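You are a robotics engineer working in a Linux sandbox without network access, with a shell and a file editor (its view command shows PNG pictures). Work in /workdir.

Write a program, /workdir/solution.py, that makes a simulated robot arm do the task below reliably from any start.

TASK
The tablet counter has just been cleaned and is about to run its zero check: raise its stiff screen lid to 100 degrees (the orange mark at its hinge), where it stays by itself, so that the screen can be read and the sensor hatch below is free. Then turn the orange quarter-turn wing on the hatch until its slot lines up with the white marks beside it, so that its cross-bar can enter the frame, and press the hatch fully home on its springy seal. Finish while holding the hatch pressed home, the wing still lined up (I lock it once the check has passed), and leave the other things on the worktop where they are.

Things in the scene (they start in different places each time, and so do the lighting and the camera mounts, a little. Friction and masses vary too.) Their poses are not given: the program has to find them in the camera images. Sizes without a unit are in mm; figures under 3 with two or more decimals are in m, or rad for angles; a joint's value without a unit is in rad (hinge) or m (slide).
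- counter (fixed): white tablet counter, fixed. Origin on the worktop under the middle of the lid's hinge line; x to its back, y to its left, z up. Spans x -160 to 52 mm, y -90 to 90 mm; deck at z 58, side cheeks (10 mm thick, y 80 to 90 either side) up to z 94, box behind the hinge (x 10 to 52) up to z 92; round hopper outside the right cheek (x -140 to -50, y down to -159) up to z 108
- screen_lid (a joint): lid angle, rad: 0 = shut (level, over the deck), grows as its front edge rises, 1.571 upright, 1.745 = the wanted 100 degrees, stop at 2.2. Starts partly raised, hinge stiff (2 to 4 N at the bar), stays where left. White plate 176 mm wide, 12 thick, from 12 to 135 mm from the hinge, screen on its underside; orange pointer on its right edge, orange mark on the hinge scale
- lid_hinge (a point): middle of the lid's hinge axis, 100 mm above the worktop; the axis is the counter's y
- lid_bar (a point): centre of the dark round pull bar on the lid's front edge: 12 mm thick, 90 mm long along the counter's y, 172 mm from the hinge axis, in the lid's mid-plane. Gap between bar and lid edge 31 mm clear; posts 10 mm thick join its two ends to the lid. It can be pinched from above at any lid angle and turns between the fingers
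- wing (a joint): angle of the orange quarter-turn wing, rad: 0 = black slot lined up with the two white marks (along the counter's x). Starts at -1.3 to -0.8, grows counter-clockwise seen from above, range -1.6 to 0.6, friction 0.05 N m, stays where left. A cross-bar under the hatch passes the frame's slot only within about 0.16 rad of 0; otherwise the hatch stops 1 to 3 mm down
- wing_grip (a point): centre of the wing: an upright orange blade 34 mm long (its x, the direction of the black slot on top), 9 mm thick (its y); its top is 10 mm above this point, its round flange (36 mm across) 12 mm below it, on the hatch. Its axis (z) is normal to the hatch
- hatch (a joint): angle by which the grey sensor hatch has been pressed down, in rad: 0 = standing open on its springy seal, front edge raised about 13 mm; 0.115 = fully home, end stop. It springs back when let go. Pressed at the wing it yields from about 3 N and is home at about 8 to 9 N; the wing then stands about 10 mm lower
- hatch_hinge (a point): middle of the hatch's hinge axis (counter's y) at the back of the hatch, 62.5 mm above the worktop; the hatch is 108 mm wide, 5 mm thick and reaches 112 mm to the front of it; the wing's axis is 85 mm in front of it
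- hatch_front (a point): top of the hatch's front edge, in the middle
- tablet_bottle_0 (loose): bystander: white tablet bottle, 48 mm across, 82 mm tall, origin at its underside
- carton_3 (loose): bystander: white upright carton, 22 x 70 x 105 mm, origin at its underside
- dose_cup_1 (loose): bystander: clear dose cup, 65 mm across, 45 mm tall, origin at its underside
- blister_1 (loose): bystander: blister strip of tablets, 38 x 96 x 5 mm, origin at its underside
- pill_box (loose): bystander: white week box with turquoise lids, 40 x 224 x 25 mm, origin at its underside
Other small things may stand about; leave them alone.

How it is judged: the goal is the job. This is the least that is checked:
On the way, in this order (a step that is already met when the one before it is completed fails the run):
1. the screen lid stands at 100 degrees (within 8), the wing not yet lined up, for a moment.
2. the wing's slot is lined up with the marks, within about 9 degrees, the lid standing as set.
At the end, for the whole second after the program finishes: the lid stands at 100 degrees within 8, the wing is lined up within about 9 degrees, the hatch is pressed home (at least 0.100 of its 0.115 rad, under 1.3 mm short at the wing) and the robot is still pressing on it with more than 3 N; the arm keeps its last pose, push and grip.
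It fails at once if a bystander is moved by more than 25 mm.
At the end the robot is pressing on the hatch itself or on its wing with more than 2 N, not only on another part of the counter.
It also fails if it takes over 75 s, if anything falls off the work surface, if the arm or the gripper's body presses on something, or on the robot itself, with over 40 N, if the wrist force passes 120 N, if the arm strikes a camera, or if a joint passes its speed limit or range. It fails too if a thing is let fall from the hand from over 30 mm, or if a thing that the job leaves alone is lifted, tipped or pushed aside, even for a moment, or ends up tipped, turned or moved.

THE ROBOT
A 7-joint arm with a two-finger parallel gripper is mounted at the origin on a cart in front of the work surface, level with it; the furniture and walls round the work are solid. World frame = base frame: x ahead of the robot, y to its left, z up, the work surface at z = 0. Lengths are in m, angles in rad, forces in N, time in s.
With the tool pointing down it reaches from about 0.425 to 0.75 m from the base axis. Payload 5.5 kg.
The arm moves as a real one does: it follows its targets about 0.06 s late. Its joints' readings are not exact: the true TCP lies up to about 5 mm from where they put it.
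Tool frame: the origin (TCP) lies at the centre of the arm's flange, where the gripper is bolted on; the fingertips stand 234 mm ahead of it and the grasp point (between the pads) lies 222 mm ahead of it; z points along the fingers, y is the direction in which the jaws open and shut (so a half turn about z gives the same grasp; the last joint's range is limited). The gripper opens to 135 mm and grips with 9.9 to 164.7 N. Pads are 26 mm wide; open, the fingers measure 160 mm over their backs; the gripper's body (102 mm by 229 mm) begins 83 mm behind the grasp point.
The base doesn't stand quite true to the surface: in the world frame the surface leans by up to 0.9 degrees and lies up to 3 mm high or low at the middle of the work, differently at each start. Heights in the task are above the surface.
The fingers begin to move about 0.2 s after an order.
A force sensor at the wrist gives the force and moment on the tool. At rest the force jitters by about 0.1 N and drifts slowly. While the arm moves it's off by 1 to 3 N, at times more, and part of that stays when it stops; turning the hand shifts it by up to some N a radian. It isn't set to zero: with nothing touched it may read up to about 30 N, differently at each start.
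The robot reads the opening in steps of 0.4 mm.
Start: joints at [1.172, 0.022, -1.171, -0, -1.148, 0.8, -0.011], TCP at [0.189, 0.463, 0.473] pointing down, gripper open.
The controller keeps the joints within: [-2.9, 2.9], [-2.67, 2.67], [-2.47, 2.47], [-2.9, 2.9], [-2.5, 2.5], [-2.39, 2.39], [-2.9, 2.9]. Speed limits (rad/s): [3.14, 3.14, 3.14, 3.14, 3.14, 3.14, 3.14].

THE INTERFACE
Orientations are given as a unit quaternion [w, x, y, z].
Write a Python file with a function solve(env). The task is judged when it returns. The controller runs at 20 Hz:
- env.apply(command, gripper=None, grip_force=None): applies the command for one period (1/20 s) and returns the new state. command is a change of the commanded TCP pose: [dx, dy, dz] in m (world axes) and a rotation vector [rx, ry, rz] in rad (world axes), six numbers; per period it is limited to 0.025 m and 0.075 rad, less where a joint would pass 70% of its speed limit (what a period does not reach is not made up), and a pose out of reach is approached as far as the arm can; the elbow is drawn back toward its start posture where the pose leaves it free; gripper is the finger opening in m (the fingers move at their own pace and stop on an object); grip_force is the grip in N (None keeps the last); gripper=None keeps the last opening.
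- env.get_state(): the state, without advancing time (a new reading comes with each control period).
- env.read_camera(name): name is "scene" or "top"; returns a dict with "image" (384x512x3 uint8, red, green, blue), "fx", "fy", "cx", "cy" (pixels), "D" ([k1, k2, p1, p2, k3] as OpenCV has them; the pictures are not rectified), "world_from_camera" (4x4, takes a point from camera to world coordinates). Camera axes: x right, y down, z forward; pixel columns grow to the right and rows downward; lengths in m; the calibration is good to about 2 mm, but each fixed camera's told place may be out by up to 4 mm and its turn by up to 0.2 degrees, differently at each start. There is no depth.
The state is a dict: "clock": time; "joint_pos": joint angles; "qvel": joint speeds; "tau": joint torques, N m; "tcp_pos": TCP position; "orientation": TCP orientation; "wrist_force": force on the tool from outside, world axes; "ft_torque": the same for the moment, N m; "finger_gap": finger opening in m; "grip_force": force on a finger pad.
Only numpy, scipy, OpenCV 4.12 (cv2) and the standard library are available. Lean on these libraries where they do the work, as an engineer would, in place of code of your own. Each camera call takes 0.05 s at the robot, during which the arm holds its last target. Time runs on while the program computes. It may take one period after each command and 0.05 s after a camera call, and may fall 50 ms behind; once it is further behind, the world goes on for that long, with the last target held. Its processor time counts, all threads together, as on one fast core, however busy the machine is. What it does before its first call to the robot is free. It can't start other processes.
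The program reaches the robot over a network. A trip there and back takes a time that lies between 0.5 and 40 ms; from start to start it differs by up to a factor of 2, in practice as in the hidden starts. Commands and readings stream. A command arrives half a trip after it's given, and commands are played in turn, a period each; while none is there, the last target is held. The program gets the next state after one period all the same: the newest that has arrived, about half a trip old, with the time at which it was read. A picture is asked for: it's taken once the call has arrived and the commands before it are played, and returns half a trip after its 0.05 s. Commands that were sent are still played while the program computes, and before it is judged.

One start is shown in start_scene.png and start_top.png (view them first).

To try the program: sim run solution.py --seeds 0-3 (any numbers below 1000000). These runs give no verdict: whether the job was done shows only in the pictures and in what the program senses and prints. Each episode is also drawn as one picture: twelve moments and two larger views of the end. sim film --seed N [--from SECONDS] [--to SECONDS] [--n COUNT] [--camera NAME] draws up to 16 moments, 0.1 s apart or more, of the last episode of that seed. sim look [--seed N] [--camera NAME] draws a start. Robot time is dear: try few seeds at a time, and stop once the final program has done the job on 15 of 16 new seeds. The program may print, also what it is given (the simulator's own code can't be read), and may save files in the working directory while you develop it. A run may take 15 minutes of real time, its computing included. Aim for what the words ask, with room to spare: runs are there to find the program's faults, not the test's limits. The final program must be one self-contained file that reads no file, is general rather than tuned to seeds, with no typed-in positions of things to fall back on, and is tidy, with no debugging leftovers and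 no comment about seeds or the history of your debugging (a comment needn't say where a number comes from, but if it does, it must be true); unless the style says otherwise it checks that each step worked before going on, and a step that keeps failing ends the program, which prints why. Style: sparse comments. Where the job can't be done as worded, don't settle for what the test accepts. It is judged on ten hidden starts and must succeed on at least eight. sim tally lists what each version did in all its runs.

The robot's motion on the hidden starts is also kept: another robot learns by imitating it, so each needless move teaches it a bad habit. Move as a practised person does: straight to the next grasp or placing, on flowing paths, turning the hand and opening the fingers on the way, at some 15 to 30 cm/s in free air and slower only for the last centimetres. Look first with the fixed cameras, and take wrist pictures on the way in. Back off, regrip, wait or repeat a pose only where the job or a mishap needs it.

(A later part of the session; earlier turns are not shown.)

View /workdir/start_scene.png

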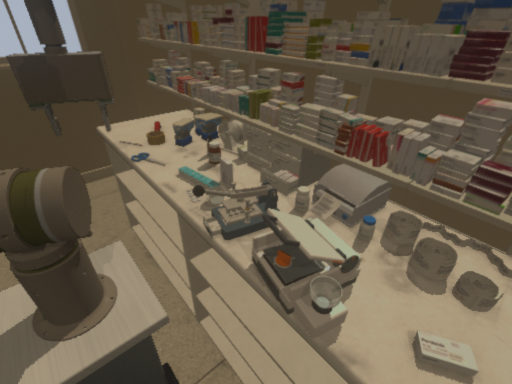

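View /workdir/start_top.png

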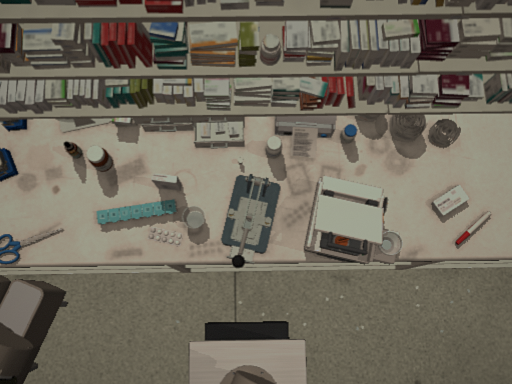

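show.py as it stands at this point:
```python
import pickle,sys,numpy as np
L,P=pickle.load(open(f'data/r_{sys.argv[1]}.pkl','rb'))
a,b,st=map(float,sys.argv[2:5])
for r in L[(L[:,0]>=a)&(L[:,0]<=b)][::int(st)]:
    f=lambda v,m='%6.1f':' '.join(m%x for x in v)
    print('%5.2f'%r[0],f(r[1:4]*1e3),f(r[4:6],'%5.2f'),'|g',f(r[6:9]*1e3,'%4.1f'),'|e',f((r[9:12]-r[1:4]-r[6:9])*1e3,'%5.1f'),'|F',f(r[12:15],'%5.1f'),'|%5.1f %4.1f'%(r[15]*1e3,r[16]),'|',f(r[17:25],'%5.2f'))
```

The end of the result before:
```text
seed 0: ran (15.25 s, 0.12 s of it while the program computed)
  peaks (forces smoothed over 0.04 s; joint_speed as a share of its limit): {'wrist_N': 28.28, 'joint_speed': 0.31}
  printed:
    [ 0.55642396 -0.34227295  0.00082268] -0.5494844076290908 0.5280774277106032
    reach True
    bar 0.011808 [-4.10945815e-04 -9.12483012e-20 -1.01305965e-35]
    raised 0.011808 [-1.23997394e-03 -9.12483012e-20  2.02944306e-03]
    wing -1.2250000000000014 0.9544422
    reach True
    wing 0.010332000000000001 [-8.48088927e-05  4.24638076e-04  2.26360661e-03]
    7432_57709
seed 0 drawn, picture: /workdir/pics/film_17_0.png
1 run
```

```bash
cd /workdir; python3 show.py 7432_57709 0 4 4; python3 show.py 7432_57709 4 20 1
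```

View /workdir/pics/film_17_0.png

```text
 0.30 -730.9  494.7  249.7  0.00  1.72 |g  0.0  0.0  0.0 |e  -2.9  -0.3  -0.5 |F  -0.1   0.2  -0.1 |135.1  0.0 |  1.17  0.02 -1.17  0.00 -1.15  0.80 -0.01  0.01
 0.50 -712.2  496.4  253.1  0.00  1.65 |g  0.0  0.0  0.0 |e -10.0  -0.3  -4.0 |F  -0.3  -0.1  -0.4 |132.8  0.0 |  1.15  0.02 -1.17  0.00 -1.15  0.80  0.01  0.04
 0.70 -674.1  498.5  259.7  0.00  1.51 |g  0.0  0.0  0.0 |e -16.3   1.5  -5.0 |F   0.1  -1.0   0.0 | 96.7  0.0 |  1.08  0.02 -1.16  0.00 -1.15  0.81  0.07  0.06
 0.90 -626.8  498.2  266.8  0.00  1.33 |g  0.0  0.0  0.0 |e -17.2   3.2  -3.4 |F  -0.7  -0.0  -0.4 | 56.5  0.0 |  0.99  0.02 -1.14  0.00 -1.15  0.82  0.15  0.07
 1.10 -579.7  494.2  272.7  0.00  1.15 |g  0.0  0.0  0.0 |e -16.8   4.3  -0.6 |F   0.3  -0.1  -0.7 | 31.7  0.0 |  0.90  0.02 -1.12  0.00 -1.15  0.84  0.23  0.07
 1.30 -533.1  485.9  277.3  0.00  0.96 |g  0.0  0.0  0.0 |e -16.5   5.2   1.2 |F  -0.3  -0.7  -0.4 | 31.0  0.0 |  0.80  0.03 -1.11  0.00 -1.15  0.85  0.32  0.07
 1.50 -487.6  472.9  280.3  0.00  0.78 |g  0.0  0.0  0.0 |e -16.2   6.3   1.6 |F  -0.5   1.7  -0.0 | 31.0  0.0 |  0.71  0.03 -1.10  0.00 -1.15  0.86  0.41  0.07
 1.70 -443.7  454.9  282.0  0.00  0.60 |g  0.0  0.0  0.0 |e -15.6   7.9   2.1 |F   0.3  -0.7  -1.2 | 31.0  0.0 |  0.61  0.03 -1.09  0.00 -1.15  0.86  0.50  0.07
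 1.90 -401.8  432.3  282.6  0.00  0.42 |g  0.0  0.0  0.0 |e -14.6   9.9   2.1 |F  -0.0  -0.2   0.5 | 31.0  0.0 |  0.52  0.03 -1.09  0.00 -1.15  0.86  0.58  0.07
 2.10 -362.1  405.7  282.7  0.00  0.24 |g  0.0  0.0  0.0 |e -13.2  11.8   2.0 |F  -1.1  -0.9   0.7 | 31.0  0.0 |  0.42  0.03 -1.09  0.00 -1.15  0.86  0.67  0.07
 2.30 -324.7  376.0  282.7  0.00  0.05 |g  0.0  0.0  0.0 |e -12.1  13.0   2.0 |F  -0.9   0.4  -0.0 | 31.0  0.0 |  0.33  0.03 -1.09  0.00 -1.15  0.86  0.75  0.07
 2.50 -290.0  343.3  282.7  0.00 -0.13 |g  0.0  0.0  0.0 |e -11.2  13.7   2.0 |F   0.2  -1.1   0.1 | 31.0  0.0 |  0.23  0.03 -1.09  0.00 -1.15  0.86  0.84  0.07
 2.70 -258.4  307.7  282.7  0.00 -0.31 |g  0.0  0.0  0.0 |e -10.4  14.3   2.4 |F  -0.7   0.6  -0.2 | 31.0  0.0 |  0.13  0.03 -1.09  0.00 -1.15  0.86  0.93  0.07
 2.90 -230.4  269.2  282.7  0.00 -0.49 |g  0.0  0.0  0.0 |e  -9.7  14.7   2.4 |F   0.1   0.2  -0.2 | 31.0  0.0 |  0.04  0.03 -1.09  0.00 -1.15  0.87  1.01  0.07
 3.10 -206.6  228.1  282.7  0.00 -0.67 |g  0.0  0.0  0.0 |e  -8.5  15.5   2.3 |F  -0.2   2.1  -0.5 | 31.0  0.0 | -0.06  0.03 -1.09  0.00 -1.15  0.87  1.10  0.07
 3.30 -187.5  184.6  282.6  0.00 -0.86 |g  0.0  0.0  0.0 |e  -6.6  16.4   2.4 |F   0.1  -0.2  -0.7 | 31.0  0.0 | -0.15  0.03 -1.09  0.00 -1.15  0.87  1.19  0.07
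 3.50 -172.9  139.4  282.0  0.00 -1.04 |g  0.0  0.0  0.0 |e  -4.3  17.2   3.0 |F   0.6   0.9  -1.7 | 31.0  0.0 | -0.25  0.03 -1.09  0.00 -1.15  0.87  1.28  0.07
 3.70 -162.2   92.9  279.7  0.00 -1.22 |g  0.0  0.0  0.0 |e  -2.4  17.6   5.3 |F   0.6  -0.1   1.1 | 31.0  0.0 | -0.34  0.03 -1.09  0.00 -1.15  0.87  1.36  0.07
 3.90 -154.6   45.9  272.9  0.00 -1.40 |g  0.0  0.0  0.0 |e  -3.8  17.3   7.5 |F  -0.5  -0.8  -1.3 | 31.0  0.0 | -0.44  0.03 -1.10  0.00 -1.15  0.86  1.45  0.06
 4.00 -151.6   23.2  264.1  0.00 -1.48 |g  0.0  0.0  0.0 |e  -3.8  16.7  10.7 |F  -1.0  -0.8   0.6 | 31.0  0.0 | -0.48  0.03 -1.11  0.00 -1.15  0.85  1.49  0.06
 4.05 -150.3   13.4  256.2  0.00 -1.52 |g  0.0  0.0  0.0 |e  -4.1  15.2  13.9 |F   1.4  -0.7   1.3 | 31.0  0.0 | -0.51  0.03 -1.12  0.00 -1.15  0.84  1.51  0.06
 4.10 -149.5    6.8  246.1  0.00 -1.55 |g  0.0  0.0  0.0 |e  -3.9  11.5  16.9 |F  -0.1  -1.5  -0.1 | 31.0  0.0 | -0.53  0.03 -1.13  0.00 -1.15  0.83  1.53  0.04
 4.15 -149.0    3.1  235.3  0.00 -1.56 |g  0.0  0.0  0.0 |e  -3.2   7.1  18.2 |F   0.6  -0.7  -1.5 | 31.0  0.0 | -0.54  0.03 -1.15  0.00 -1.15  0.82  1.54  0.03
 4.20 -148.8    1.4  225.3  0.00 -1.57 |g  0.0  0.0  0.0 |e  -2.6   3.7  17.4 |F   0.1   0.9   0.1 | 31.0  0.0 | -0.55  0.03 -1.18  0.00 -1.14  0.80  1.55  0.01
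 4.25 -148.7    0.6  216.7  0.00 -1.57 |g  0.0  0.0  0.0 |e  -2.5   1.8  15.5 |F  -0.8   0.5  -0.9 | 31.0  0.0 | -0.56  0.03 -1.20  0.00 -1.14  0.78  1.55  0.01
 4.30 -148.6    0.3  209.5  0.00 -1.57 |g  0.0  0.0  0.0 |e  -2.5   0.9  13.1 |F  -0.2   1.0  -0.3 | 31.0  0.0 | -0.56  0.03 -1.22  0.00 -1.14  0.76  1.56  0.01
 4.35 -148.6    0.1  203.8  0.00 -1.57 |g  0.0  0.0  0.0 |e  -2.6   0.6  10.8 |F  -0.3   1.1  -1.4 | 31.0  0.0 | -0.56  0.03 -1.24  0.00 -1.14  0.74  1.56  0.01
 4.40 -148.6    0.1  199.6  0.00 -1.57 |g  0.0  0.0  0.0 |e  -2.5   0.4   8.6 |F  -1.6   1.5  -0.5 | 31.0  0.0 | -0.56  0.03 -1.25  0.00 -1.14  0.73  1.56  0.01
 4.45 -148.6    0.0  196.8  0.00 -1.57 |g  0.0  0.0  0.0 |e  -2.0   0.5   6.3 |F  -0.6   2.3  -1.1 | 31.0  0.0 | -0.56  0.02 -1.27  0.00 -1.14  0.72  1.56  0.01
 4.50 -148.6    0.0  194.3  0.00 -1.57 |g  0.0  0.0  0.0 |e  -1.4   0.5   5.2 |F  -0.3   1.9  -0.5 | 31.0  0.0 | -0.56  0.02 -1.27  0.00 -1.13  0.71  1.56  0.00
 4.55 -148.6    0.0  191.8  0.00 -1.57 |g  0.0  0.0  0.0 |e  -1.0   0.5   4.9 |F  -0.4   2.3  -0.1 | 31.0  0.0 | -0.56  0.02 -1.28  0.00 -1.13  0.71  1.56  0.00
 4.60 -148.6    0.0  189.3  0.00 -1.57 |g  0.0  0.0  0.0 |e  -0.7   0.5   4.8 |F  -0.4   2.1   0.3 | 31.0  0.0 | -0.56  0.02 -1.29  0.00 -1.13  0.70  1.56  0.00
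 4.65 -148.6    0.0  186.8  0.00 -1.57 |g  0.0  0.0  0.0 |e  -0.5   0.5   4.8 |F  -0.3   1.9   0.2 | 31.0  0.0 | -0.56  0.02 -1.29  0.00 -1.13  0.70  1.56  0.00
 4.70 -148.6    0.0  184.4  0.00 -1.57 |g  0.0  0.0  0.0 |e  -0.4   0.5   4.6 |F  -0.6   1.4   0.4 | 31.0  0.0 | -0.56  0.02 -1.30  0.00 -1.13  0.69  1.56  0.00
 4.75 -148.6    0.0  182.7  0.00 -1.57 |g  0.0  0.0  0.0 |e  -0.3   0.5   3.7 |F  -0.4   1.2   0.4 | 31.0  0.0 | -0.56  0.02 -1.30  0.00 -1.13  0.69  1.56  0.00
 4.80 -148.6    0.0  182.7  0.00 -1.57 |g  0.0  0.0  0.0 |e  -0.3   0.5   1.6 |F  -0.6   1.6  -0.9 | 31.0  0.0 | -0.56  0.02 -1.31  0.00 -1.13  0.68  1.56  0.00
 4.85 -148.6    0.0  182.7  0.00 -1.57 |g  0.0  0.0  0.0 |e  -0.3   0.5   0.6 |F  -0.4   1.5  -0.4 | 31.0  0.0 | -0.56  0.02 -1.31  0.00 -1.13  0.68  1.56  0.00
 4.90 -148.6    0.0  182.7  0.00 -1.57 |g  0.0  0.0  0.0 |e  -0.3   0.5   0.4 |F  -0.6   1.8   0.1 | 31.0  0.0 | -0.56  0.02 -1.31  0.00 -1.13  0.68  1.56  0.00
 4.95 -148.6    0.0  182.7  0.00 -1.57 |g  0.0  0.0  0.0 |e  -0.2   0.5   0.4 |F  -0.5   1.9   0.3 | 31.0  0.0 | -0.56  0.02 -1.31  0.00 -1.13  0.68  1.56  0.00
 5.00 -148.6    0.0  182.7  0.00 -1.57 |g  0.0  0.0  0.0 |e  -0.2   0.5   0.4 |F  -0.1  -0.2   0.1 | 28.8  0.0 | -0.56  0.02 -1.31  0.00 -1.13  0.68  1.56  0.00
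 5.05 -148.6    0.0  182.7  0.00 -1.57 |g  0.0  0.0  0.0 |e  -0.2   0.5   0.5 |F  -0.2  -0.3   0.1 | 21.4  0.0 | -0.56  0.02 -1.31  0.00 -1.13  0.68  1.56  0.00
 5.10 -148.6    0.0  182.7  0.00 -1.57 |g  0.0  0.0  0.0 |e   0.8   0.5   0.5 |F  22.4  -0.7 -17.1 | 12.5 10.5 | -0.56  0.02 -1.31  0.00 -1.13  0.68  1.56  0.00
 5.15 -148.6    0.0  182.7  0.00 -1.57 |g  0.6  0.0  0.0 |e   0.8   0.5   0.6 |F  -7.5  -0.1   0.5 | 11.8 10.9 | -0.56  0.02 -1.31  0.00 -1.13  0.68  1.56  0.00
 5.20 -148.6    0.0  182.7  0.00 -1.57 |g  0.4  0.0  0.0 |e   1.0   0.4   0.6 |F  -7.2   1.8   0.8 | 11.8 12.1 | -0.56  0.02 -1.31 -0.00 -1.13  0.68  1.56  0.00
 5.25 -148.6    0.0  182.7  0.00 -1.57 |g  0.2  0.0  0.0 |e   1.2   0.3   0.6 |F  -7.1   4.3   0.9 | 11.8 12.0 | -0.56  0.02 -1.31 -0.00 -1.13  0.68  1.56  0.00
 5.30 -148.6    0.0  182.7  0.00 -1.57 |g  0.0  0.0  0.0 |e   1.4   0.4   0.6 |F  -7.1   4.7   0.7 | 11.8 12.0 | -0.56  0.02 -1.31 -0.00 -1.13  0.68  1.56  0.00
 5.35 -148.6    0.0  182.7  0.00 -1.57 |g -0.1 -0.0 -0.0 |e   1.6   0.4   0.6 |F  -7.1   4.9   1.2 | 11.8 12.0 | -0.56  0.02 -1.31 -0.00 -1.13  0.68  1.56  0.00
 5.40 -148.6    0.0  182.7  0.00 -1.57 |g -0.3 -0.0 -0.0 |e   1.7   0.4   0.6 |F  -4.0   4.6  -1.0 | 11.8 12.0 | -0.56  0.02 -1.31 -0.00 -1.13  0.68  1.56  0.00
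 5.45 -148.6    0.0  182.7  0.00 -1.57 |g -0.4 -0.0 -0.0 |e   1.8   0.4   0.6 |F   1.2   4.5  -3.8 | 11.8 12.0 | -0.56  0.02 -1.31 -0.00 -1.13  0.68  1.56  0.00
 5.50 -147.9    0.0  183.8  0.00 -1.57 |g -0.4 -0.0 -0.0 |e   1.1   0.4  -0.5 |F   3.2   4.3  -6.1 | 11.8 12.0 | -0.56  0.02 -1.31 -0.00 -1.13  0.68  1.56  0.00
 5.55 -146.5    0.0  186.1  0.00 -1.57 |g -0.3 -0.0 -0.0 |e  -0.4   0.3  -2.8 |F   3.5   4.3  -5.3 | 11.8 12.0 | -0.56  0.02 -1.31 -0.00 -1.13  0.68  1.56  0.00
 5.60 -144.3    0.0  189.6  0.00 -1.57 |g -0.3 -0.0 -0.1 |e  -2.4   0.4  -5.7 |F  -0.5   4.1  -7.1 | 11.8 12.0 | -0.56  0.02 -1.31 -0.00 -1.13  0.68  1.56  0.00
 5.65 -141.2    0.0  194.1  0.01 -1.57 |g -0.3 -0.0 -0.1 |e  -3.6   0.3  -7.0 |F   1.6   3.9  -6.9 | 11.8 11.9 | -0.56  0.02 -1.31 -0.00 -1.13  0.68  1.56  0.00
 5.70 -137.2    0.0  199.6  0.02 -1.57 |g -0.2 -0.0 -0.1 |e  -4.7   0.3  -7.4 |F   2.5   4.2  -6.9 | 11.8 12.0 | -0.56  0.02 -1.29 -0.00 -1.12  0.69  1.56  0.00
 5.75 -132.8    0.0  205.2  0.02 -1.57 |g -0.1 -0.0 -0.2 |e  -5.5   0.3  -7.3 |F   2.4   4.7  -6.2 | 11.8 12.0 | -0.56  0.02 -1.28 -0.00 -1.12  0.70  1.56  0.00
 5.80 -128.2    0.0  210.5  0.03 -1.57 |g -0.1 -0.0 -0.2 |e  -6.1   0.2  -6.8 |F   1.0   6.1  -5.1 | 11.8 11.9 | -0.56  0.03 -1.27 -0.00 -1.12  0.70  1.56  0.01
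 5.85 -123.4    0.0  215.6  0.04 -1.57 |g -0.0 -0.0 -0.2 |e  -6.7   0.2  -6.3 |F  -0.6   6.8  -4.3 | 11.8 11.9 | -0.56  0.03 -1.25 -0.00 -1.11  0.71  1.56  0.01
 5.90 -118.5    0.0  220.5  0.06 -1.57 |g -0.0 -0.0 -0.2 |e  -7.4   0.2  -6.0 |F  -1.9   7.4  -2.3 | 11.8 11.9 | -0.56  0.03 -1.24 -0.00 -1.11  0.71  1.56  0.01
 5.95 -113.4    0.0  225.1  0.07 -1.57 |g -0.0 -0.0 -0.2 |e  -8.1   0.1  -5.6 |F  -3.2   9.8  -1.0 | 11.8 11.9 | -0.56  0.03 -1.23  0.00 -1.11  0.72  1.56  0.01
 6.00 -108.2    0.0  229.5  0.08 -1.57 |g -0.0 -0.0 -0.2 |e  -8.8   0.1  -5.2 |F  -5.3  11.7   1.1 | 11.8 11.9 | -0.56  0.03 -1.22  0.00 -1.10  0.72  1.56  0.02
 6.05 -102.8    0.0  233.6  0.09 -1.57 |g -0.1 -0.0 -0.2 |e  -9.5  -0.0  -4.9 |F  -7.1  10.6   3.2 | 11.8 12.0 | -0.56  0.03 -1.22  0.00 -1.10  0.72  1.56  0.02
 6.10  -97.4    0.0  237.5  0.11 -1.57 |g -0.1 -0.0 -0.1 |e -10.4  -0.1  -4.9 |F  -8.0   9.2   4.3 | 11.8 11.9 | -0.56  0.03 -1.21 -0.00 -1.10  0.72  1.56  0.02
 6.15  -91.9    0.0  241.1  0.12 -1.57 |g -0.2 -0.0 -0.0 |e -11.7  -0.1  -5.2 |F  -8.4   7.1   5.1 | 11.8 12.0 | -0.56  0.03 -1.20 -0.00 -1.09  0.72  1.56  0.03
 6.20  -86.2    0.0  244.5  0.14 -1.57 |g -0.3 -0.0  0.1 |e -13.5  -0.2  -5.9 |F  -8.5   5.8   5.8 | 11.8 12.0 | -0.56  0.03 -1.20 -0.00 -1.09  0.72  1.56  0.03
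 6.25  -80.5    0.0  247.7  0.15 -1.57 |g -0.4 -0.0  0.3 |e -15.3  -0.3  -6.8 |F -12.7   4.9  11.3 | 11.8 12.0 | -0.56  0.03 -1.20 -0.00 -1.08  0.72  1.56  0.04
 6.30  -74.7    0.0  250.7  0.17 -1.57 |g -0.6 -0.0  0.6 |e -16.6  -0.4  -7.7 |F -15.8   2.4  15.9 | 11.8 12.0 | -0.56  0.03 -1.19 -0.00 -1.08  0.71  1.56  0.04
 6.35  -68.9    0.0  253.4  0.18 -1.57 |g -0.9 -0.0  1.1 |e -16.6  -0.4  -7.9 |F -14.5   2.4  16.7 | 11.8 12.0 | -0.56  0.03 -1.19 -0.00 -1.07  0.71  1.56  0.04
 6.40  -63.0    0.0  255.8  0.20 -1.57 |g -1.1 -0.0  1.6 |e -15.9  -0.5  -7.7 |F -12.4   4.1  14.2 | 11.8 12.0 | -0.56  0.03 -1.19 -0.00 -1.07  0.70  1.56  0.04
 6.45  -57.0    0.0  258.1  0.22 -1.57 |g -1.2 -0.0  2.0 |e -14.7  -0.5  -6.9 |F  -6.7   6.4   3.5 | 11.8 12.0 | -0.56  0.02 -1.19 -0.00 -1.06  0.69  1.56  0.04
 6.50  -51.0    0.0  260.1  0.24 -1.57 |g -1.3 -0.0  2.1 |e -13.3  -0.6  -5.3 |F  -3.8   6.3  -2.8 | 11.8 11.9 | -0.56  0.02 -1.19 -0.00 -1.06  0.68  1.56  0.04
 6.55  -45.0    0.0  261.9  0.25 -1.57 |g -1.3 -0.0  2.1 |e -11.8  -0.7  -3.6 |F  -0.7   8.7  -6.7 | 11.8 11.9 | -0.56  0.02 -1.19  0.00 -1.05  0.66  1.56  0.04
 6.60  -39.0    0.0  263.4  0.27 -1.57 |g -1.2 -0.0  2.0 |e -11.4  -0.8  -2.5 |F  -2.4  11.2  -2.7 | 11.8 11.9 | -0.56  0.01 -1.20  0.00 -1.04  0.65  1.56  0.03
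 6.65  -32.9    0.0  264.8  0.29 -1.57 |g -1.2 -0.0  2.0 |e -11.5  -0.9  -1.9 |F  -3.2   9.5   0.5 | 11.8 12.0 | -0.56  0.01 -1.20 -0.00 -1.04  0.64  1.56  0.03
 6.70  -26.9    0.0  265.9  0.31 -1.57 |g -1.2 -0.0  2.0 |e -11.4  -1.0  -1.3 |F  -2.9   7.7   2.2 | 11.8 12.0 | -0.56  0.00 -1.21 -0.00 -1.03  0.62  1.56  0.03
 6.75  -20.8    0.0  266.8  0.33 -1.57 |g -1.2 -0.0  2.0 |e -11.2  -1.1  -0.8 |F  -3.6   5.9   2.1 | 11.8 12.0 | -0.56 -0.00 -1.22 -0.00 -1.03  0.61  1.56  0.03
 6.80  -14.8    0.0  267.5  0.34 -1.57 |g -1.2 -0.0  2.0 |e -11.1  -1.2  -0.4 |F  -3.7   5.1   1.8 | 11.8 12.0 | -0.56 -0.01 -1.23 -0.00 -1.02  0.59  1.56  0.03
 6.85   -8.7    0.0  268.0  0.36 -1.57 |g -1.2 -0.0  2.0 |e -11.0  -1.3  -0.1 |F  -2.7   5.6   2.6 | 11.8 12.0 | -0.56 -0.01 -1.24 -0.00 -1.01  0.58  1.56  0.04
 6.90   -2.7    0.0  268.2  0.38 -1.57 |g -1.2 -0.0  2.0 |e -10.9  -1.3   0.2 |F  -3.8   5.0   3.0 | 11.8 12.0 | -0.56 -0.02 -1.25 -0.00 -1.01  0.56  1.56  0.04
 6.95    3.2    0.0  268.3  0.40 -1.57 |g -1.2 -0.0  2.0 |e -10.8  -1.4   0.5 |F  -3.5   5.3   2.2 | 11.8 12.0 | -0.56 -0.03 -1.26 -0.00 -1.00  0.54  1.56  0.04
 7.00    9.2    0.0  268.2  0.42 -1.57 |g -1.2 -0.0  2.0 |e -10.7  -1.4   0.8 |F  -3.3   5.5   1.9 | 11.8 12.0 | -0.56 -0.03 -1.28 -0.00 -0.99  0.52  1.56  0.04
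 7.05   15.1    0.0  267.9  0.44 -1.57 |g -1.2 -0.0  2.0 |e -10.6  -1.6   1.0 |F  -2.7   4.9   2.0 | 11.8 12.0 | -0.56 -0.04 -1.29 -0.00 -0.99  0.50  1.56  0.04
 7.10   20.7    0.0  267.4  0.46 -1.57 |g -1.2 -0.0  2.0 |e -10.2  -1.6   1.2 |F  -3.0   5.7   1.9 | 11.8 12.0 | -0.56 -0.05 -1.31 -0.00 -0.98  0.48  1.56  0.04
 7.15   25.1    0.0  266.9  0.48 -1.57 |g -1.2 -0.0  2.0 |e  -8.9  -1.7   1.3 |F  -2.8   5.7   1.8 | 11.8 12.0 | -0.56 -0.06 -1.32 -0.00 -0.97  0.46  1.56  0.03
 7.20   28.4    0.0  266.4  0.49 -1.57 |g -1.2 -0.0  2.0 |e  -7.2  -1.8   1.3 |F  -2.7   4.8   0.7 | 11.8 12.0 | -0.56 -0.06 -1.34 -0.00 -0.97  0.44  1.56  0.03
 7.25   30.6    0.0  266.1  0.50 -1.57 |g -1.2 -0.0  2.0 |e  -5.4  -1.9   1.0 |F  -2.7   4.9   0.0 | 11.8 12.0 | -0.56 -0.07 -1.35 -0.00 -0.96  0.42  1.56  0.02
 7.30   31.7    0.0  265.9  0.50 -1.57 |g -1.2 -0.0  2.0 |e  -3.8  -1.9   0.8 |F  -2.4   4.8   0.5 | 11.8 12.0 | -0.56 -0.07 -1.36 -0.00 -0.96  0.41  1.56  0.02
 7.35   31.7    0.0  265.9  0.50 -1.57 |g -1.2 -0.0  2.0 |e  -2.2  -1.9   0.5 |F  -2.2   5.1   1.0 | 11.8 12.0 | -0.56 -0.07 -1.36 -0.00 -0.96  0.40  1.56  0.01
 7.40   31.7    0.0  265.9  0.50 -1.57 |g -1.2 -0.0  2.0 |e  -1.6  -1.9   0.4 |F  -2.4   4.7   1.0 | 11.8 12.0 | -0.56 -0.07 -1.36 -0.00 -0.96  0.40  1.56  0.01
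 7.45   31.7    0.0  265.9  0.50 -1.57 |g -1.2 -0.0  2.0 |e  -1.6  -1.9   0.4 |F  -1.7   4.8   0.2 | 11.8 12.0 | -0.56 -0.07 -1.36 -0.00 -0.96  0.40  1.56  0.01
 7.50   31.7    0.0  265.9  0.50 -1.57 |g -1.2 -0.0  2.0 |e  -1.6  -1.9   0.4 |F  -2.0   4.6   0.2 | 11.8 12.0 | -0.56 -0.07 -1.36 -0.00 -0.96  0.40  1.56  0.01
 7.68   31.7    0.0  265.9  0.50 -1.57 |g -1.2 -0.0  2.0 |e  -1.6  -2.0   0.5 |F  -0.6  -0.1  -0.1 | 12.5  0.0 | -0.56 -0.07 -1.36 -0.00 -0.96  0.40  1.56  0.01
 7.73   31.7    0.0  265.9  0.50 -1.57 |g -1.2 -0.0  2.0 |e  -1.2  -2.5   0.7 |F  -1.0   0.0  -0.1 | 18.8  0.0 | -0.56 -0.07 -1.36 -0.00 -0.96  0.40  1.56  0.01
 7.78   31.7    0.0  265.9  0.50 -1.57 |g -1.2 -0.0  2.0 |e  -0.4  -2.9   0.9 |F   0.3   0.1   0.1 | 25.8  0.0 | -0.56 -0.07 -1.36 -0.00 -0.96  0.40  1.56  0.01
 7.83   31.0    0.0  267.1  0.50 -1.57 |g -1.2 -0.0  2.0 |e   0.5  -3.2  -0.3 |F  -0.1  -0.2  -0.0 | 28.4  0.0 | -0.56 -0.08 -1.37 -0.00 -0.96  0.40  1.56  0.01
< truncated lines 95-123 >
...0.0 | -0.57 -0.16 -1.61  0.00 -1.09  0.40  1.21  0.00
 9.33 -119.1    0.0  111.7  0.20 -1.23 |g -1.2 -0.0  2.0 |e  -1.7   0.4  10.5 |F   0.2   0.3  -1.2 | 29.9  0.0 | -0.57 -0.16 -1.62  0.00 -1.08  0.39  1.21  0.00
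 9.38 -118.6    0.0  109.2  0.20 -1.23 |g -1.2 -0.0  2.0 |e  -1.3   0.4   7.6 |F  -0.2   0.1  -0.6 | 29.9  0.0 | -0.57 -0.15 -1.63  0.00 -1.08  0.39  1.21  0.00
 9.43 -118.1    0.0  106.8  0.20 -1.23 |g -1.2 -0.0  2.0 |e  -1.1   0.4   6.2 |F  -0.4   0.3   0.1 | 29.9  0.0 | -0.57 -0.15 -1.63  0.00 -1.07  0.38  1.21  0.00
 9.48 -117.6    0.0  104.5  0.20 -1.23 |g -1.2 -0.0  2.0 |e  -1.0   0.4   5.6 |F  -0.5   0.0   0.4 | 29.9  0.0 | -0.57 -0.14 -1.64  0.00 -1.07  0.38  1.21  0.00
 9.53 -117.1    0.0  102.1  0.20 -1.23 |g -1.2 -0.0  2.0 |e  -0.9   0.4   5.2 |F  -0.1   0.3  -0.1 | 29.9  0.0 | -0.57 -0.14 -1.64  0.00 -1.07  0.37  1.21  0.00
 9.58 -116.6    0.0   99.7  0.20 -1.23 |g -1.2 -0.0  2.0 |e  -0.8   0.4   5.0 |F  -0.3   0.2   0.3 | 29.9  0.0 | -0.57 -0.14 -1.64  0.00 -1.07  0.37  1.21  0.00
 9.63 -116.2    0.0   97.4  0.20 -1.23 |g -1.2 -0.0  2.0 |e  -0.7   0.3   4.7 |F   0.2   0.3   0.4 | 29.9  0.0 | -0.57 -0.14 -1.65  0.00 -1.06  0.37  1.21  0.00
 9.68 -115.9    0.0   96.0  0.20 -1.23 |g -1.2 -0.0  2.0 |e  -0.4   0.3   3.6 |F  -0.7   0.9   4.8 | 29.9  2.1 | -0.57 -0.13 -1.65  0.00 -1.06  0.37  1.21  0.00
 9.73 -115.9    0.0   96.0  0.20 -1.23 |g -1.2 -0.0  2.0 |e   0.6   0.2   1.9 |F   1.6   1.3   1.5 | 29.9  1.0 | -0.57 -0.13 -1.65  0.00 -1.06  0.36  1.21  0.00
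 9.78 -115.9    0.0   96.0  0.20 -1.23 |g -1.2 -0.0  2.0 |e   1.0  -0.3   1.1 |F   1.3   2.0   1.7 | 29.9  1.3 | -0.57 -0.13 -1.65  0.00 -1.06  0.36  1.21  0.00
 9.83 -115.9    0.0   96.0  0.20 -1.23 |g -1.2 -0.0  2.0 |e   0.9  -0.6   1.0 |F   1.2   2.6   2.3 | 29.9  1.4 | -0.57 -0.13 -1.65  0.00 -1.06  0.36  1.21  0.00
 9.88 -115.9    0.0   96.0  0.20 -1.23 |g -1.2 -0.0  2.0 |e   0.9  -0.5   1.0 |F   1.2   2.1   2.2 | 29.9  1.2 | -0.57 -0.13 -1.65  0.00 -1.06  0.36  1.21  0.00
 9.93 -115.9    0.0   96.0  0.20 -1.23 |g -1.2 -0.0  2.0 |e   1.1  -0.5   1.0 |F   2.4  -0.8  -1.3 | 27.7  2.4 | -0.57 -0.13 -1.65  0.00 -1.06  0.36  1.21  0.00
 9.98 -115.9    0.0   96.0  0.20 -1.23 |g -1.2  0.0  2.0 |e   2.1  -0.9   1.3 |F   8.3  -5.7  -1.9 | 20.7  4.5 | -0.57 -0.13 -1.65  0.00 -1.05  0.36  1.21  0.01
10.03 -115.9    0.0   96.0  0.20 -1.23 |g -1.1  0.1  2.1 |e   3.7  -1.4   1.8 |F  16.6   1.2  -3.4 | 11.4 10.7 | -0.57 -0.13 -1.65  0.00 -1.05  0.36  1.21  0.01
10.08 -115.9    0.0   96.0  0.20 -1.23 |g -0.7  0.2  2.1 |e   4.2  -1.3   1.9 |F   4.8   0.1  -2.6 | 10.3 12.1 | -0.57 -0.13 -1.65  0.00 -1.05  0.36  1.21  0.01
10.13 -115.9    0.0   96.0  0.20 -1.23 |g -0.6  0.2  2.2 |e   4.2  -1.2   1.8 |F   6.0  -2.6   1.3 | 10.3 12.4 | -0.57 -0.13 -1.65  0.00 -1.05  0.36  1.21  0.01
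10.18 -115.9    0.0   96.0  0.20 -1.23 |g -0.5  0.3  2.2 |e   4.0  -1.2   1.6 |F   4.8  -3.2   5.5 | 10.3 12.6 | -0.56 -0.13 -1.65  0.00 -1.05  0.36  1.21  0.01
10.23 -115.9    0.0   96.0  0.20 -1.23 |g -0.4  0.3  2.2 |e   3.9  -1.3   1.5 |F   4.5  -3.5   7.2 | 10.3 12.7 | -0.56 -0.13 -1.65  0.00 -1.05  0.36  1.21  0.01
10.28 -115.9    0.0   96.0  0.20 -1.23 |g -0.3  0.3  2.2 |e   3.8  -1.3   1.5 |F   4.5  -3.5   8.4 | 10.3 12.7 | -0.56 -0.13 -1.65  0.00 -1.05  0.36  1.21  0.01
10.33 -115.9    0.0   96.0  0.20 -1.23 |g -0.2  0.4  2.2 |e   3.7  -1.3   1.4 |F   4.3  -3.6   9.4 | 10.3 12.8 | -0.56 -0.13 -1.65  0.00 -1.05  0.36  1.21  0.01
10.38 -115.9    0.0   96.0  0.20 -1.23 |g -0.1  0.4  2.3 |e   3.6  -1.3   1.3 |F   2.5  -4.3  10.9 | 10.3 13.0 | -0.56 -0.13 -1.65  0.00 -1.05  0.36  1.21  0.01
10.43 -115.9    0.0   96.0  0.20 -1.22 |g -0.1  0.4  2.3 |e   3.7  -1.3   1.3 |F   0.5  -4.5  13.8 | 10.3 13.3 | -0.56 -0.13 -1.65  0.00 -1.05  0.36  1.21  0.01
10.48 -115.9    0.0   96.0  0.20 -1.21 |g -0.1  0.4  2.3 |e   3.7  -1.3   1.0 |F  -0.2  -3.8  22.7 | 10.3 14.0 | -0.56 -0.13 -1.65  0.00 -1.05  0.36  1.21  0.02
10.53 -115.8    0.0   96.0  0.19 -1.18 |g -0.1  0.4  2.3 |e   3.8  -1.2   0.6 |F  -5.6  -3.4  26.8 | 10.3 14.7 | -0.56 -0.13 -1.65  0.00 -1.05  0.36  1.20  0.03
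10.58 -115.8    0.0   96.0  0.19 -1.16 |g -0.1  0.4  2.3 |e   3.7  -1.2   0.4 |F  -3.4  -3.5  27.2 | 10.7 14.4 | -0.56 -0.12 -1.65  0.00 -1.05  0.36  1.18  0.04
10.63 -115.8    0.0   96.0  0.18 -1.12 |g -0.1  0.4  2.3 |e   3.8  -1.2   0.4 |F  -1.6  -3.4  25.7 | 10.3 13.7 | -0.56 -0.12 -1.64  0.00 -1.05  0.36  1.15  0.05
10.68 -115.7    0.0   96.0  0.18 -1.08 |g -0.1  0.4  2.3 |e   4.0  -1.1   0.4 |F  -1.6  -2.3  25.7 | 10.3 13.8 | -0.56 -0.11 -1.64  0.00 -1.05  0.37  1.12  0.06
10.73 -115.7    0.0   96.0  0.17 -1.03 |g -0.1  0.4  2.3 |e   4.2  -1.0   0.3 |F   0.3  -2.7  21.0 | 10.7 13.2 | -0.56 -0.11 -1.63  0.00 -1.05  0.38  1.08  0.07
10.78 -115.6    0.0   96.0  0.16 -0.98 |g -0.1  0.4  2.3 |e   4.5  -0.9   0.2 |F   0.3  -2.3  20.6 | 10.3 13.0 | -0.56 -0.10 -1.62  0.00 -1.05  0.38  1.04  0.08
10.83 -115.5    0.0   96.0  0.15 -0.93 |g -0.1  0.4  2.3 |e   4.6  -0.8   0.1 |F   2.1  -1.3  18.4 | 10.3 12.3 | -0.56 -0.09 -1.61  0.00 -1.05  0.39  0.99  0.08
10.88 -115.5    0.0   96.0  0.14 -0.88 |g -0.0  0.5  2.3 |e   4.8  -0.7   0.1 |F   2.9   0.6  18.8 | 10.3 12.4 | -0.56 -0.08 -1.60  0.00 -1.05  0.40  0.94  0.08
10.93 -115.4    0.0   96.0  0.14 -0.83 |g  0.0  0.5  2.3 |e   5.0  -0.5  -0.0 |F   4.2   1.7  18.3 | 10.3 12.3 | -0.56 -0.07 -1.59  0.00 -1.05  0.41  0.89  0.08
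10.98 -115.4    0.0   96.1  0.13 -0.78 |g  0.1  0.6  2.3 |e   5.0  -0.5  -0.1 |F   4.8   2.4  17.5 | 10.0 12.4 | -0.56 -0.06 -1.58  0.00 -1.05  0.42  0.84  0.08
11.03 -115.3    0.0   96.1  0.12 -0.74 |g  0.2  0.7  2.3 |e   5.2  -0.4  -0.2 |F   5.5   2.2  16.4 | 10.0 12.2 | -0.56 -0.05 -1.57  0.00 -1.04  0.43  0.79  0.08
11.08 -115.3    0.0   96.1  0.11 -0.69 |g  0.3  0.8  2.3 |e   5.3  -0.3  -0.2 |F   5.8   2.8  15.1 | 10.0 12.1 | -0.56 -0.03 -1.56  0.00 -1.04  0.44  0.75  0.08
11.13 -115.2    0.0   96.1  0.10 -0.64 |g  0.4  0.9  2.3 |e   5.3  -0.2  -0.3 |F   6.2   3.3  15.8 | 10.0 12.0 | -0.56 -0.02 -1.55  0.00 -1.04  0.45  0.70  0.08
11.18 -115.2    0.0   96.1  0.10 -0.59 |g  0.5  1.0  2.3 |e   5.4  -0.1  -0.4 |F   6.0   3.9  14.3 |  9.6 12.2 | -0.56 -0.01 -1.54  0.00 -1.04  0.45  0.65  0.08
11.23 -115.1    0.0   96.1  0.09 -0.54 |g  0.6  1.2  2.3 |e   5.4  -0.1  -0.5 |F   6.4   4.7  14.0 |  9.6 12.0 | -0.56 -0.00 -1.52  0.00 -1.04  0.46  0.60  0.08
11.28 -115.0    0.0   96.1  0.08 -0.49 |g  0.7  1.3  2.4 |e   5.5  -0.0  -0.5 |F   7.0   4.7  13.9 |  9.6 12.0 | -0.56  0.01 -1.51  0.00 -1.04  0.47  0.55  0.08
11.33 -115.0    0.0   96.1  0.07 -0.44 |g  0.7  1.5  2.4 |e   5.6   0.0  -0.6 |F   7.4   4.9  12.2 |  9.6 11.9 | -0.56  0.02 -1.50  0.00 -1.04  0.48  0.50  0.08
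11.38 -114.9    0.0   96.1  0.06 -0.39 |g  0.8  1.6  2.4 |e   5.6   0.1  -0.7 |F   8.2   5.1  11.5 |  9.6 11.9 | -0.56  0.03 -1.49  0.00 -1.04  0.49  0.45  0.08
11.43 -114.9    0.0   96.1  0.06 -0.34 |g  0.9  1.8  2.4 |e   5.6   0.1  -0.8 |F   8.9   5.5   9.9 |  9.2 12.0 | -0.56  0.04 -1.48  0.00 -1.04  0.50  0.40  0.08
11.48 -114.8    0.0   96.1  0.05 -0.29 |g  1.0  2.0  2.4 |e   5.7   0.2  -0.9 |F   8.5   6.6   9.4 |  9.2 12.0 | -0.56  0.05 -1.47  0.00 -1.04  0.51  0.35  0.08
11.53 -114.8    0.0   96.1  0.04 -0.24 |g  1.0  2.2  2.4 |e   5.6   0.2  -1.1 |F   8.9   5.9   9.7 |  9.2 12.0 | -0.56  0.06 -1.46  0.00 -1.04  0.52  0.31  0.08
11.58 -114.7    0.0   96.1  0.03 -0.20 |g  1.1  2.4  2.4 |e   5.6   0.3  -1.2 |F   8.7   7.4   7.6 |  9.2 12.0 | -0.56  0.07 -1.45  0.00 -1.04  0.53  0.26  0.08
11.63 -114.7    0.0   96.1  0.02 -0.15 |g  1.1  2.6  2.4 |e   5.5   0.3  -1.4 |F   9.4   7.1   6.6 |  8.9 12.0 | -0.56  0.08 -1.44  0.00 -1.04  0.54  0.21  0.08
11.68 -114.6    0.0   96.1  0.02 -0.10 |g  1.1  2.7  2.4 |e   5.1   0.4  -2.1 |F  10.6   8.1  -0.5 |  8.9 12.0 | -0.56  0.09 -1.43  0.00 -1.04  0.55  0.16  0.07
11.73 -114.6    0.0   96.1  0.01 -0.07 |g  1.2  3.0  2.4 |e   4.8   0.5  -2.5 |F  11.0   8.9  -0.5 |  8.9 12.0 | -0.56  0.10 -1.42  0.00 -1.04  0.55  0.12  0.06
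11.78 -114.5    0.0   96.1  0.01 -0.04 |g  1.2  3.2  2.4 |e   4.7   0.5  -2.6 |F  10.3   8.2  -0.2 |  8.9 12.0 | -0.56  0.11 -1.41  0.00 -1.04  0.56  0.08  0.05
11.83 -114.5    0.0   96.1  0.00 -0.02 |g  1.2  3.4  2.4 |e   4.6   0.5  -2.7 |F   9.5   7.0  -0.2 |  8.9 12.0 | -0.56  0.11 -1.40  0.00 -1.04  0.57  0.05  0.04
11.88 -114.5    0.0   96.1  0.00 -0.01 |g  1.2  3.5  2.4 |e   4.6   0.5  -2.8 |F   9.5   5.9  -0.4 |  8.9 12.0 | -0.56  0.12 -1.40  0.00 -1.04  0.57  0.02  0.03
11.93 -114.5    0.0   96.1  0.00  0.00 |g  1.2  3.7  2.4 |e   4.6   0.5  -2.8 |F  10.0   5.6  -0.1 |  8.9 12.0 | -0.56  0.12 -1.39  0.00 -1.04  0.57  0.01  0.02
11.98 -114.5    0.0   96.1  0.00  0.00 |g  1.2  3.8  2.4 |e   4.6   0.5  -2.8 |F   9.4   5.5   0.7 |  8.9 50.0 | -0.56  0.12 -1.39  0.00 -1.03  0.58 -0.00  0.01
12.03 -114.5    0.0   96.1  0.00  0.00 |g  1.2  3.8  2.4 |e   4.6   0.5  -2.8 |F   9.1   4.2   0.4 |  8.9 50.0 | -0.56  0.12 -1.39  0.00 -1.03  0.58 -0.00  0.01
12.08 -114.5    0.0   96.1  0.00  0.00 |g  1.2  3.8  2.4 |e   4.6   0.5  -2.7 |F   8.7   4.2   0.5 |  8.9 50.0 | -0.56  0.13 -1.39  0.00 -1.03  0.58 -0.01  0.01
12.13 -114.5    0.0   96.1  0.00  0.00 |g  1.2  3.8  2.4 |e   4.6   0.5  -2.7 |F   8.5   4.2   0.3 |  8.9 50.0 | -0.56  0.13 -1.39  0.00 -1.03  0.58 -0.01  0.01
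12.18 -114.5    0.0   96.1  0.00  0.00 |g  1.2  3.8  2.4 |e   4.6   0.5  -2.7 |F   8.4   4.3   0.5 |  8.9 50.0 | -0.56  0.13 -1.39  0.00 -1.03  0.58 -0.01  0.01
12.23 -114.6    0.0   95.6  0.00  0.00 |g  1.2  3.8  2.4 |e   4.7   0.5  -2.2 |F  -0.1   0.1  -0.0 |  8.9 50.0 | -0.56  0.13 -1.39  0.00 -1.04  0.58 -0.01  0.01
12.28 -114.7    0.0   95.1  0.00  0.00 |g  1.2  3.8  2.4 |e   4.9   0.5  -1.7 |F   0.1  -0.1  -0.1 |  8.9 50.0 | -0.56  0.13 -1.39  0.00 -1.04  0.58 -0.01  0.01
12.33 -114.8    0.0   94.6  0.00  0.00 |g  1.2  3.8  2.4 |e   5.0   0.5  -1.2 |F   0.1   0.1   0.1 |  8.9 50.0 | -0.56  0.13 -1.39  0.00 -1.03  0.58 -0.01  0.01
12.38 -115.0    0.0   94.1  0.00  0.00 |g  1.2  3.8  2.4 |e   5.1   0.5  -0.7 |F  -0.1   0.1  -0.0 |  8.9 50.0 | -0.56  0.13 -1.39  0.00 -1.03  0.58 -0.01  0.01
12.43 -115.1    0.0   93.6  0.00  0.00 |g  1.2  3.8  2.4 |e   5.2   0.5  -0.2 |F  -0.2  -0.0  -0.1 |  8.9 50.0 | -0.56  0.13 -1.39  0.00 -1.03  0.58 -0.01  0.01
12.48 -115.2    0.0   93.1  0.00  0.00 |g  1.2  3.8  2.4 |e   5.4   0.5   0.3 |F   0.0  -0.0   0.1 |  8.9 50.0 | -0.56  0.13 -1.39  0.00 -1.03  0.58 -0.01  0.01
12.53 -115.3    0.0   92.6  0.00  0.00 |g  1.2  3.8  2.4 |e   5.5   0.5   0.8 |F  -0.0   0.1   0.0 |  8.9 50.0 | -0.56  0.13 -1.39  0.00 -1.03  0.58 -0.01  0.01
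12.58 -115.4    0.0   92.1  0.00  0.00 |g  1.2  3.8  2.4 |e   5.6   0.5   1.3 |F   0.0  -0.0  -0.1 |  8.9 50.0 | -0.56  0.13 -1.39  0.00 -1.04  0.58 -0.01  0.01
12.63 -115.6    0.0   91.6  0.00  0.00 |g  1.2  3.8  2.4 |e   5.7   0.5   1.8 |F  -0.1  -0.0   0.2 |  8.9 50.0 | -0.56  0.13 -1.39  0.00 -1.04  0.58 -0.01  0.01
12.68 -115.7    0.0   91.1  0.00  0.00 |g  1.2  3.8  2.4 |e   5.8   0.5   2.1 |F   3.0  -0.1  -0.2 |  8.9 50.0 | -0.56  0.13 -1.39  0.00 -1.03  0.58 -0.01  0.01
12.73 -115.8    0.0   90.6  0.00  0.00 |g  1.2  3.8  2.4 |e   5.8   0.5   2.3 |F   3.5  -0.2   1.4 |  8.9 50.0 | -0.56  0.13 -1.39  0.00 -1.03  0.58 -0.01  0.01
12.78 -115.9    0.0   90.1  0.00  0.00 |g  1.2  3.8  2.4 |e   5.8   0.5   2.5 |F   4.7  -0.1   2.6 |  8.9 50.0 | -0.56  0.13 -1.39  0.00 -1.03  0.58 -0.01  0.01
12.83 -116.0    0.0   89.6  0.00  0.00 |g  1.2  3.8  2.4 |e   5.9   0.5   2.5 |F   2.3   0.0   5.0 |  8.9 50.0 | -0.56  0.13 -1.39  0.00 -1.03  0.58 -0.01  0.01
12.88 -116.2    0.0   89.1  0.00  0.00 |g  1.2  3.8  2.4 |e   5.9   0.5   2.6 |F   1.9   0.2   7.0 |  8.9 50.0 | -0.56  0.13 -1.39  0.00 -1.03  0.58 -0.01  0.01
12.93 -116.3    0.0   88.6  0.00  0.00 |g  1.2  3.8  2.4 |e   5.9   0.5   2.6 |F   1.7   0.1   7.3 |  8.9 50.0 | -0.56  0.13 -1.40  0.00 -1.03  0.57 -0.01  0.01
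12.98 -116.4    0.0   88.1  0.00  0.00 |g  1.2  3.8  2.4 |e   5.8   0.5   2.6 |F   1.5  -0.0   8.1 |  8.9 50.0 | -0.56  0.13 -1.40  0.00 -1.03  0.57 -0.01  0.01
13.03 -116.5    0.0   87.6  0.00  0.00 |g  1.2  3.8  2.4 |e   5.8   0.5   2.5 |F   1.5   0.2   8.4 |  8.9 50.0 | -0.56  0.13 -1.40  0.00 -1.03  0.57 -0.01  0.01
13.08 -116.6    0.0   87.1  0.00  0.00 |g  1.2  3.8  2.4 |e   5.7   0.5   2.5 |F   1.1   0.4   8.7 |  8.9 50.0 | -0.56  0.13 -1.40  0.00 -1.03  0.57 -0.01  0.01
13.13 -116.8    0.0   86.6  0.00  0.00 |g  1.2  3.8  2.4 |e   5.7   0.5   2.5 |F   1.5   0.3   9.6 |  8.9 50.0 | -0.56  0.13 -1.40  0.00 -1.03  0.57 -0.01  0.01
13.18 -116.9    0.0   86.1  0.00  0.00 |g  1.2  3.8  2.4 |e   5.6   0.5   2.4 |F   0.8   0.4   9.3 |  8.9 50.0 | -0.56  0.13 -1.40  0.00 -1.03  0.57 -0.01  0.01
13.23 -117.0    0.0   85.6  0.00  0.00 |g  1.2  3.8  2.4 |e   5.6   0.5   2.4 |F   1.0   0.5   9.7 |  8.9 50.0 | -0.56  0.13 -1.40  0.00 -1.03  0.57 -0.01  0.01
13.28 -117.1    0.0   85.1  0.00  0.00 |g  1.2  3.8  2.4 |e   5.6   0.5   2.4 |F   1.1   0.2  10.0 |  8.9 50.0 | -0.56  0.13 -1.40  0.00 -1.03  0.57 -0.01  0.01
13.33 -117.2    0.0   84.6  0.00  0.00 |g  1.2  3.8  2.4 |e   5.5   0.5   2.3 |F   0.6   0.4  10.4 |  8.9 50.0 | -0.56  0.12 -1.40  0.00 -1.03  0.57 -0.01  0.01
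13.38 -117.4    0.0   84.1  0.00  0.00 |g  1.2  3.8  2.4 |e   5.5   0.5   2.4 |F   0.1   0.6  18.0 |  8.9 50.1 | -0.56  0.12 -1.40  0.00 -1.03  0.57 -0.01  0.01
13.43 -117.4    0.0   84.1  0.00  0.00 |g  1.2  3.8  2.4 |e   5.5   0.5   2.2 |F  -0.9   0.6  23.5 |  8.9 50.1 | -0.56  0.12 -1.41  0.00 -1.03  0.57 -0.01  0.01
13.48 -117.4    0.0   84.1  0.00  0.00 |g  1.2  3.8  2.4 |e   5.5   0.5   2.2 |F  -1.4   0.7  24.2 |  8.9 50.1 | -0.56  0.12 -1.41  0.00 -1.03  0.57 -0.01  0.01
13.53 -117.4    0.0   84.1  0.00  0.00 |g  1.2  3.8  2.4 |e   5.5   0.5   2.2 |F  -1.2   0.7  24.1 |  8.9 50.1 | -0.56  0.12 -1.41  0.00 -1.03  0.57 -0.01  0.01
13.58 -117.4    0.0   84.1  0.00  0.00 |g  1.2  3.8  2.4 |e   5.5   0.5   2.2 |F  -1.4   0.7  24.3 |  8.9 50.1 | -0.56  0.12 -1.41  0.00 -1.03  0.57 -0.01  0.01
13.63 -117.4    0.0   84.1  0.00  0.00 |g  1.2  3.8  2.4 |e   5.5   0.5   2.2 |F  -1.3   0.7  24.3 |  8.9 50.1 | -0.56  0.12 -1.41  0.00 -1.03  0.57 -0.01  0.01
13.68 -117.4    0.0   84.1  0.00  0.00 |g  1.2  3.8  2.4 |e   5.5   0.5   2.2 |F  -1.3   0.8  24.3 |  8.9 50.1 | -0.56  0.12 -1.41  0.00 -1.03  0.57 -0.01  0.01
13.73 -117.4    0.0   84.1  0.00  0.00 |g  1.2  3.8  2.4 |e   5.5   0.5   2.2 |F  -1.2   0.7  24.4 |  8.9 50.1 | -0.56  0.12 -1.41  0.00 -1.03  0.57 -0.01  0.01
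13.78 -117.4    0.0   84.1  0.00  0.00 |g  1.2  3.8  2.4 |e   5.5   0.5   2.2 |F  -1.4   0.8  24.3 |  8.9 50.1 | -0.56  0.12 -1.41  0.00 -1.03  0.57 -0.01  0.01
13.83 -117.4    0.0   84.1  0.00  0.00 |g  1.2  3.8  2.4 |e   5.5   0.5   2.2 |F  -1.5   0.5  24.2 |  8.9 50.1 | -0.56  0.12 -1.41  0.00 -1.03  0.57 -0.01  0.01
13.88 -117.4    0.0   84.1  0.00  0.00 |g  1.2  3.8  2.4 |e   5.5   0.5   2.2 |F  -1.2   0.6  24.0 |  8.9 50.1 | -0.56  0.12 -1.41  0.00 -1.03  0.57 -0.01  0.01
```

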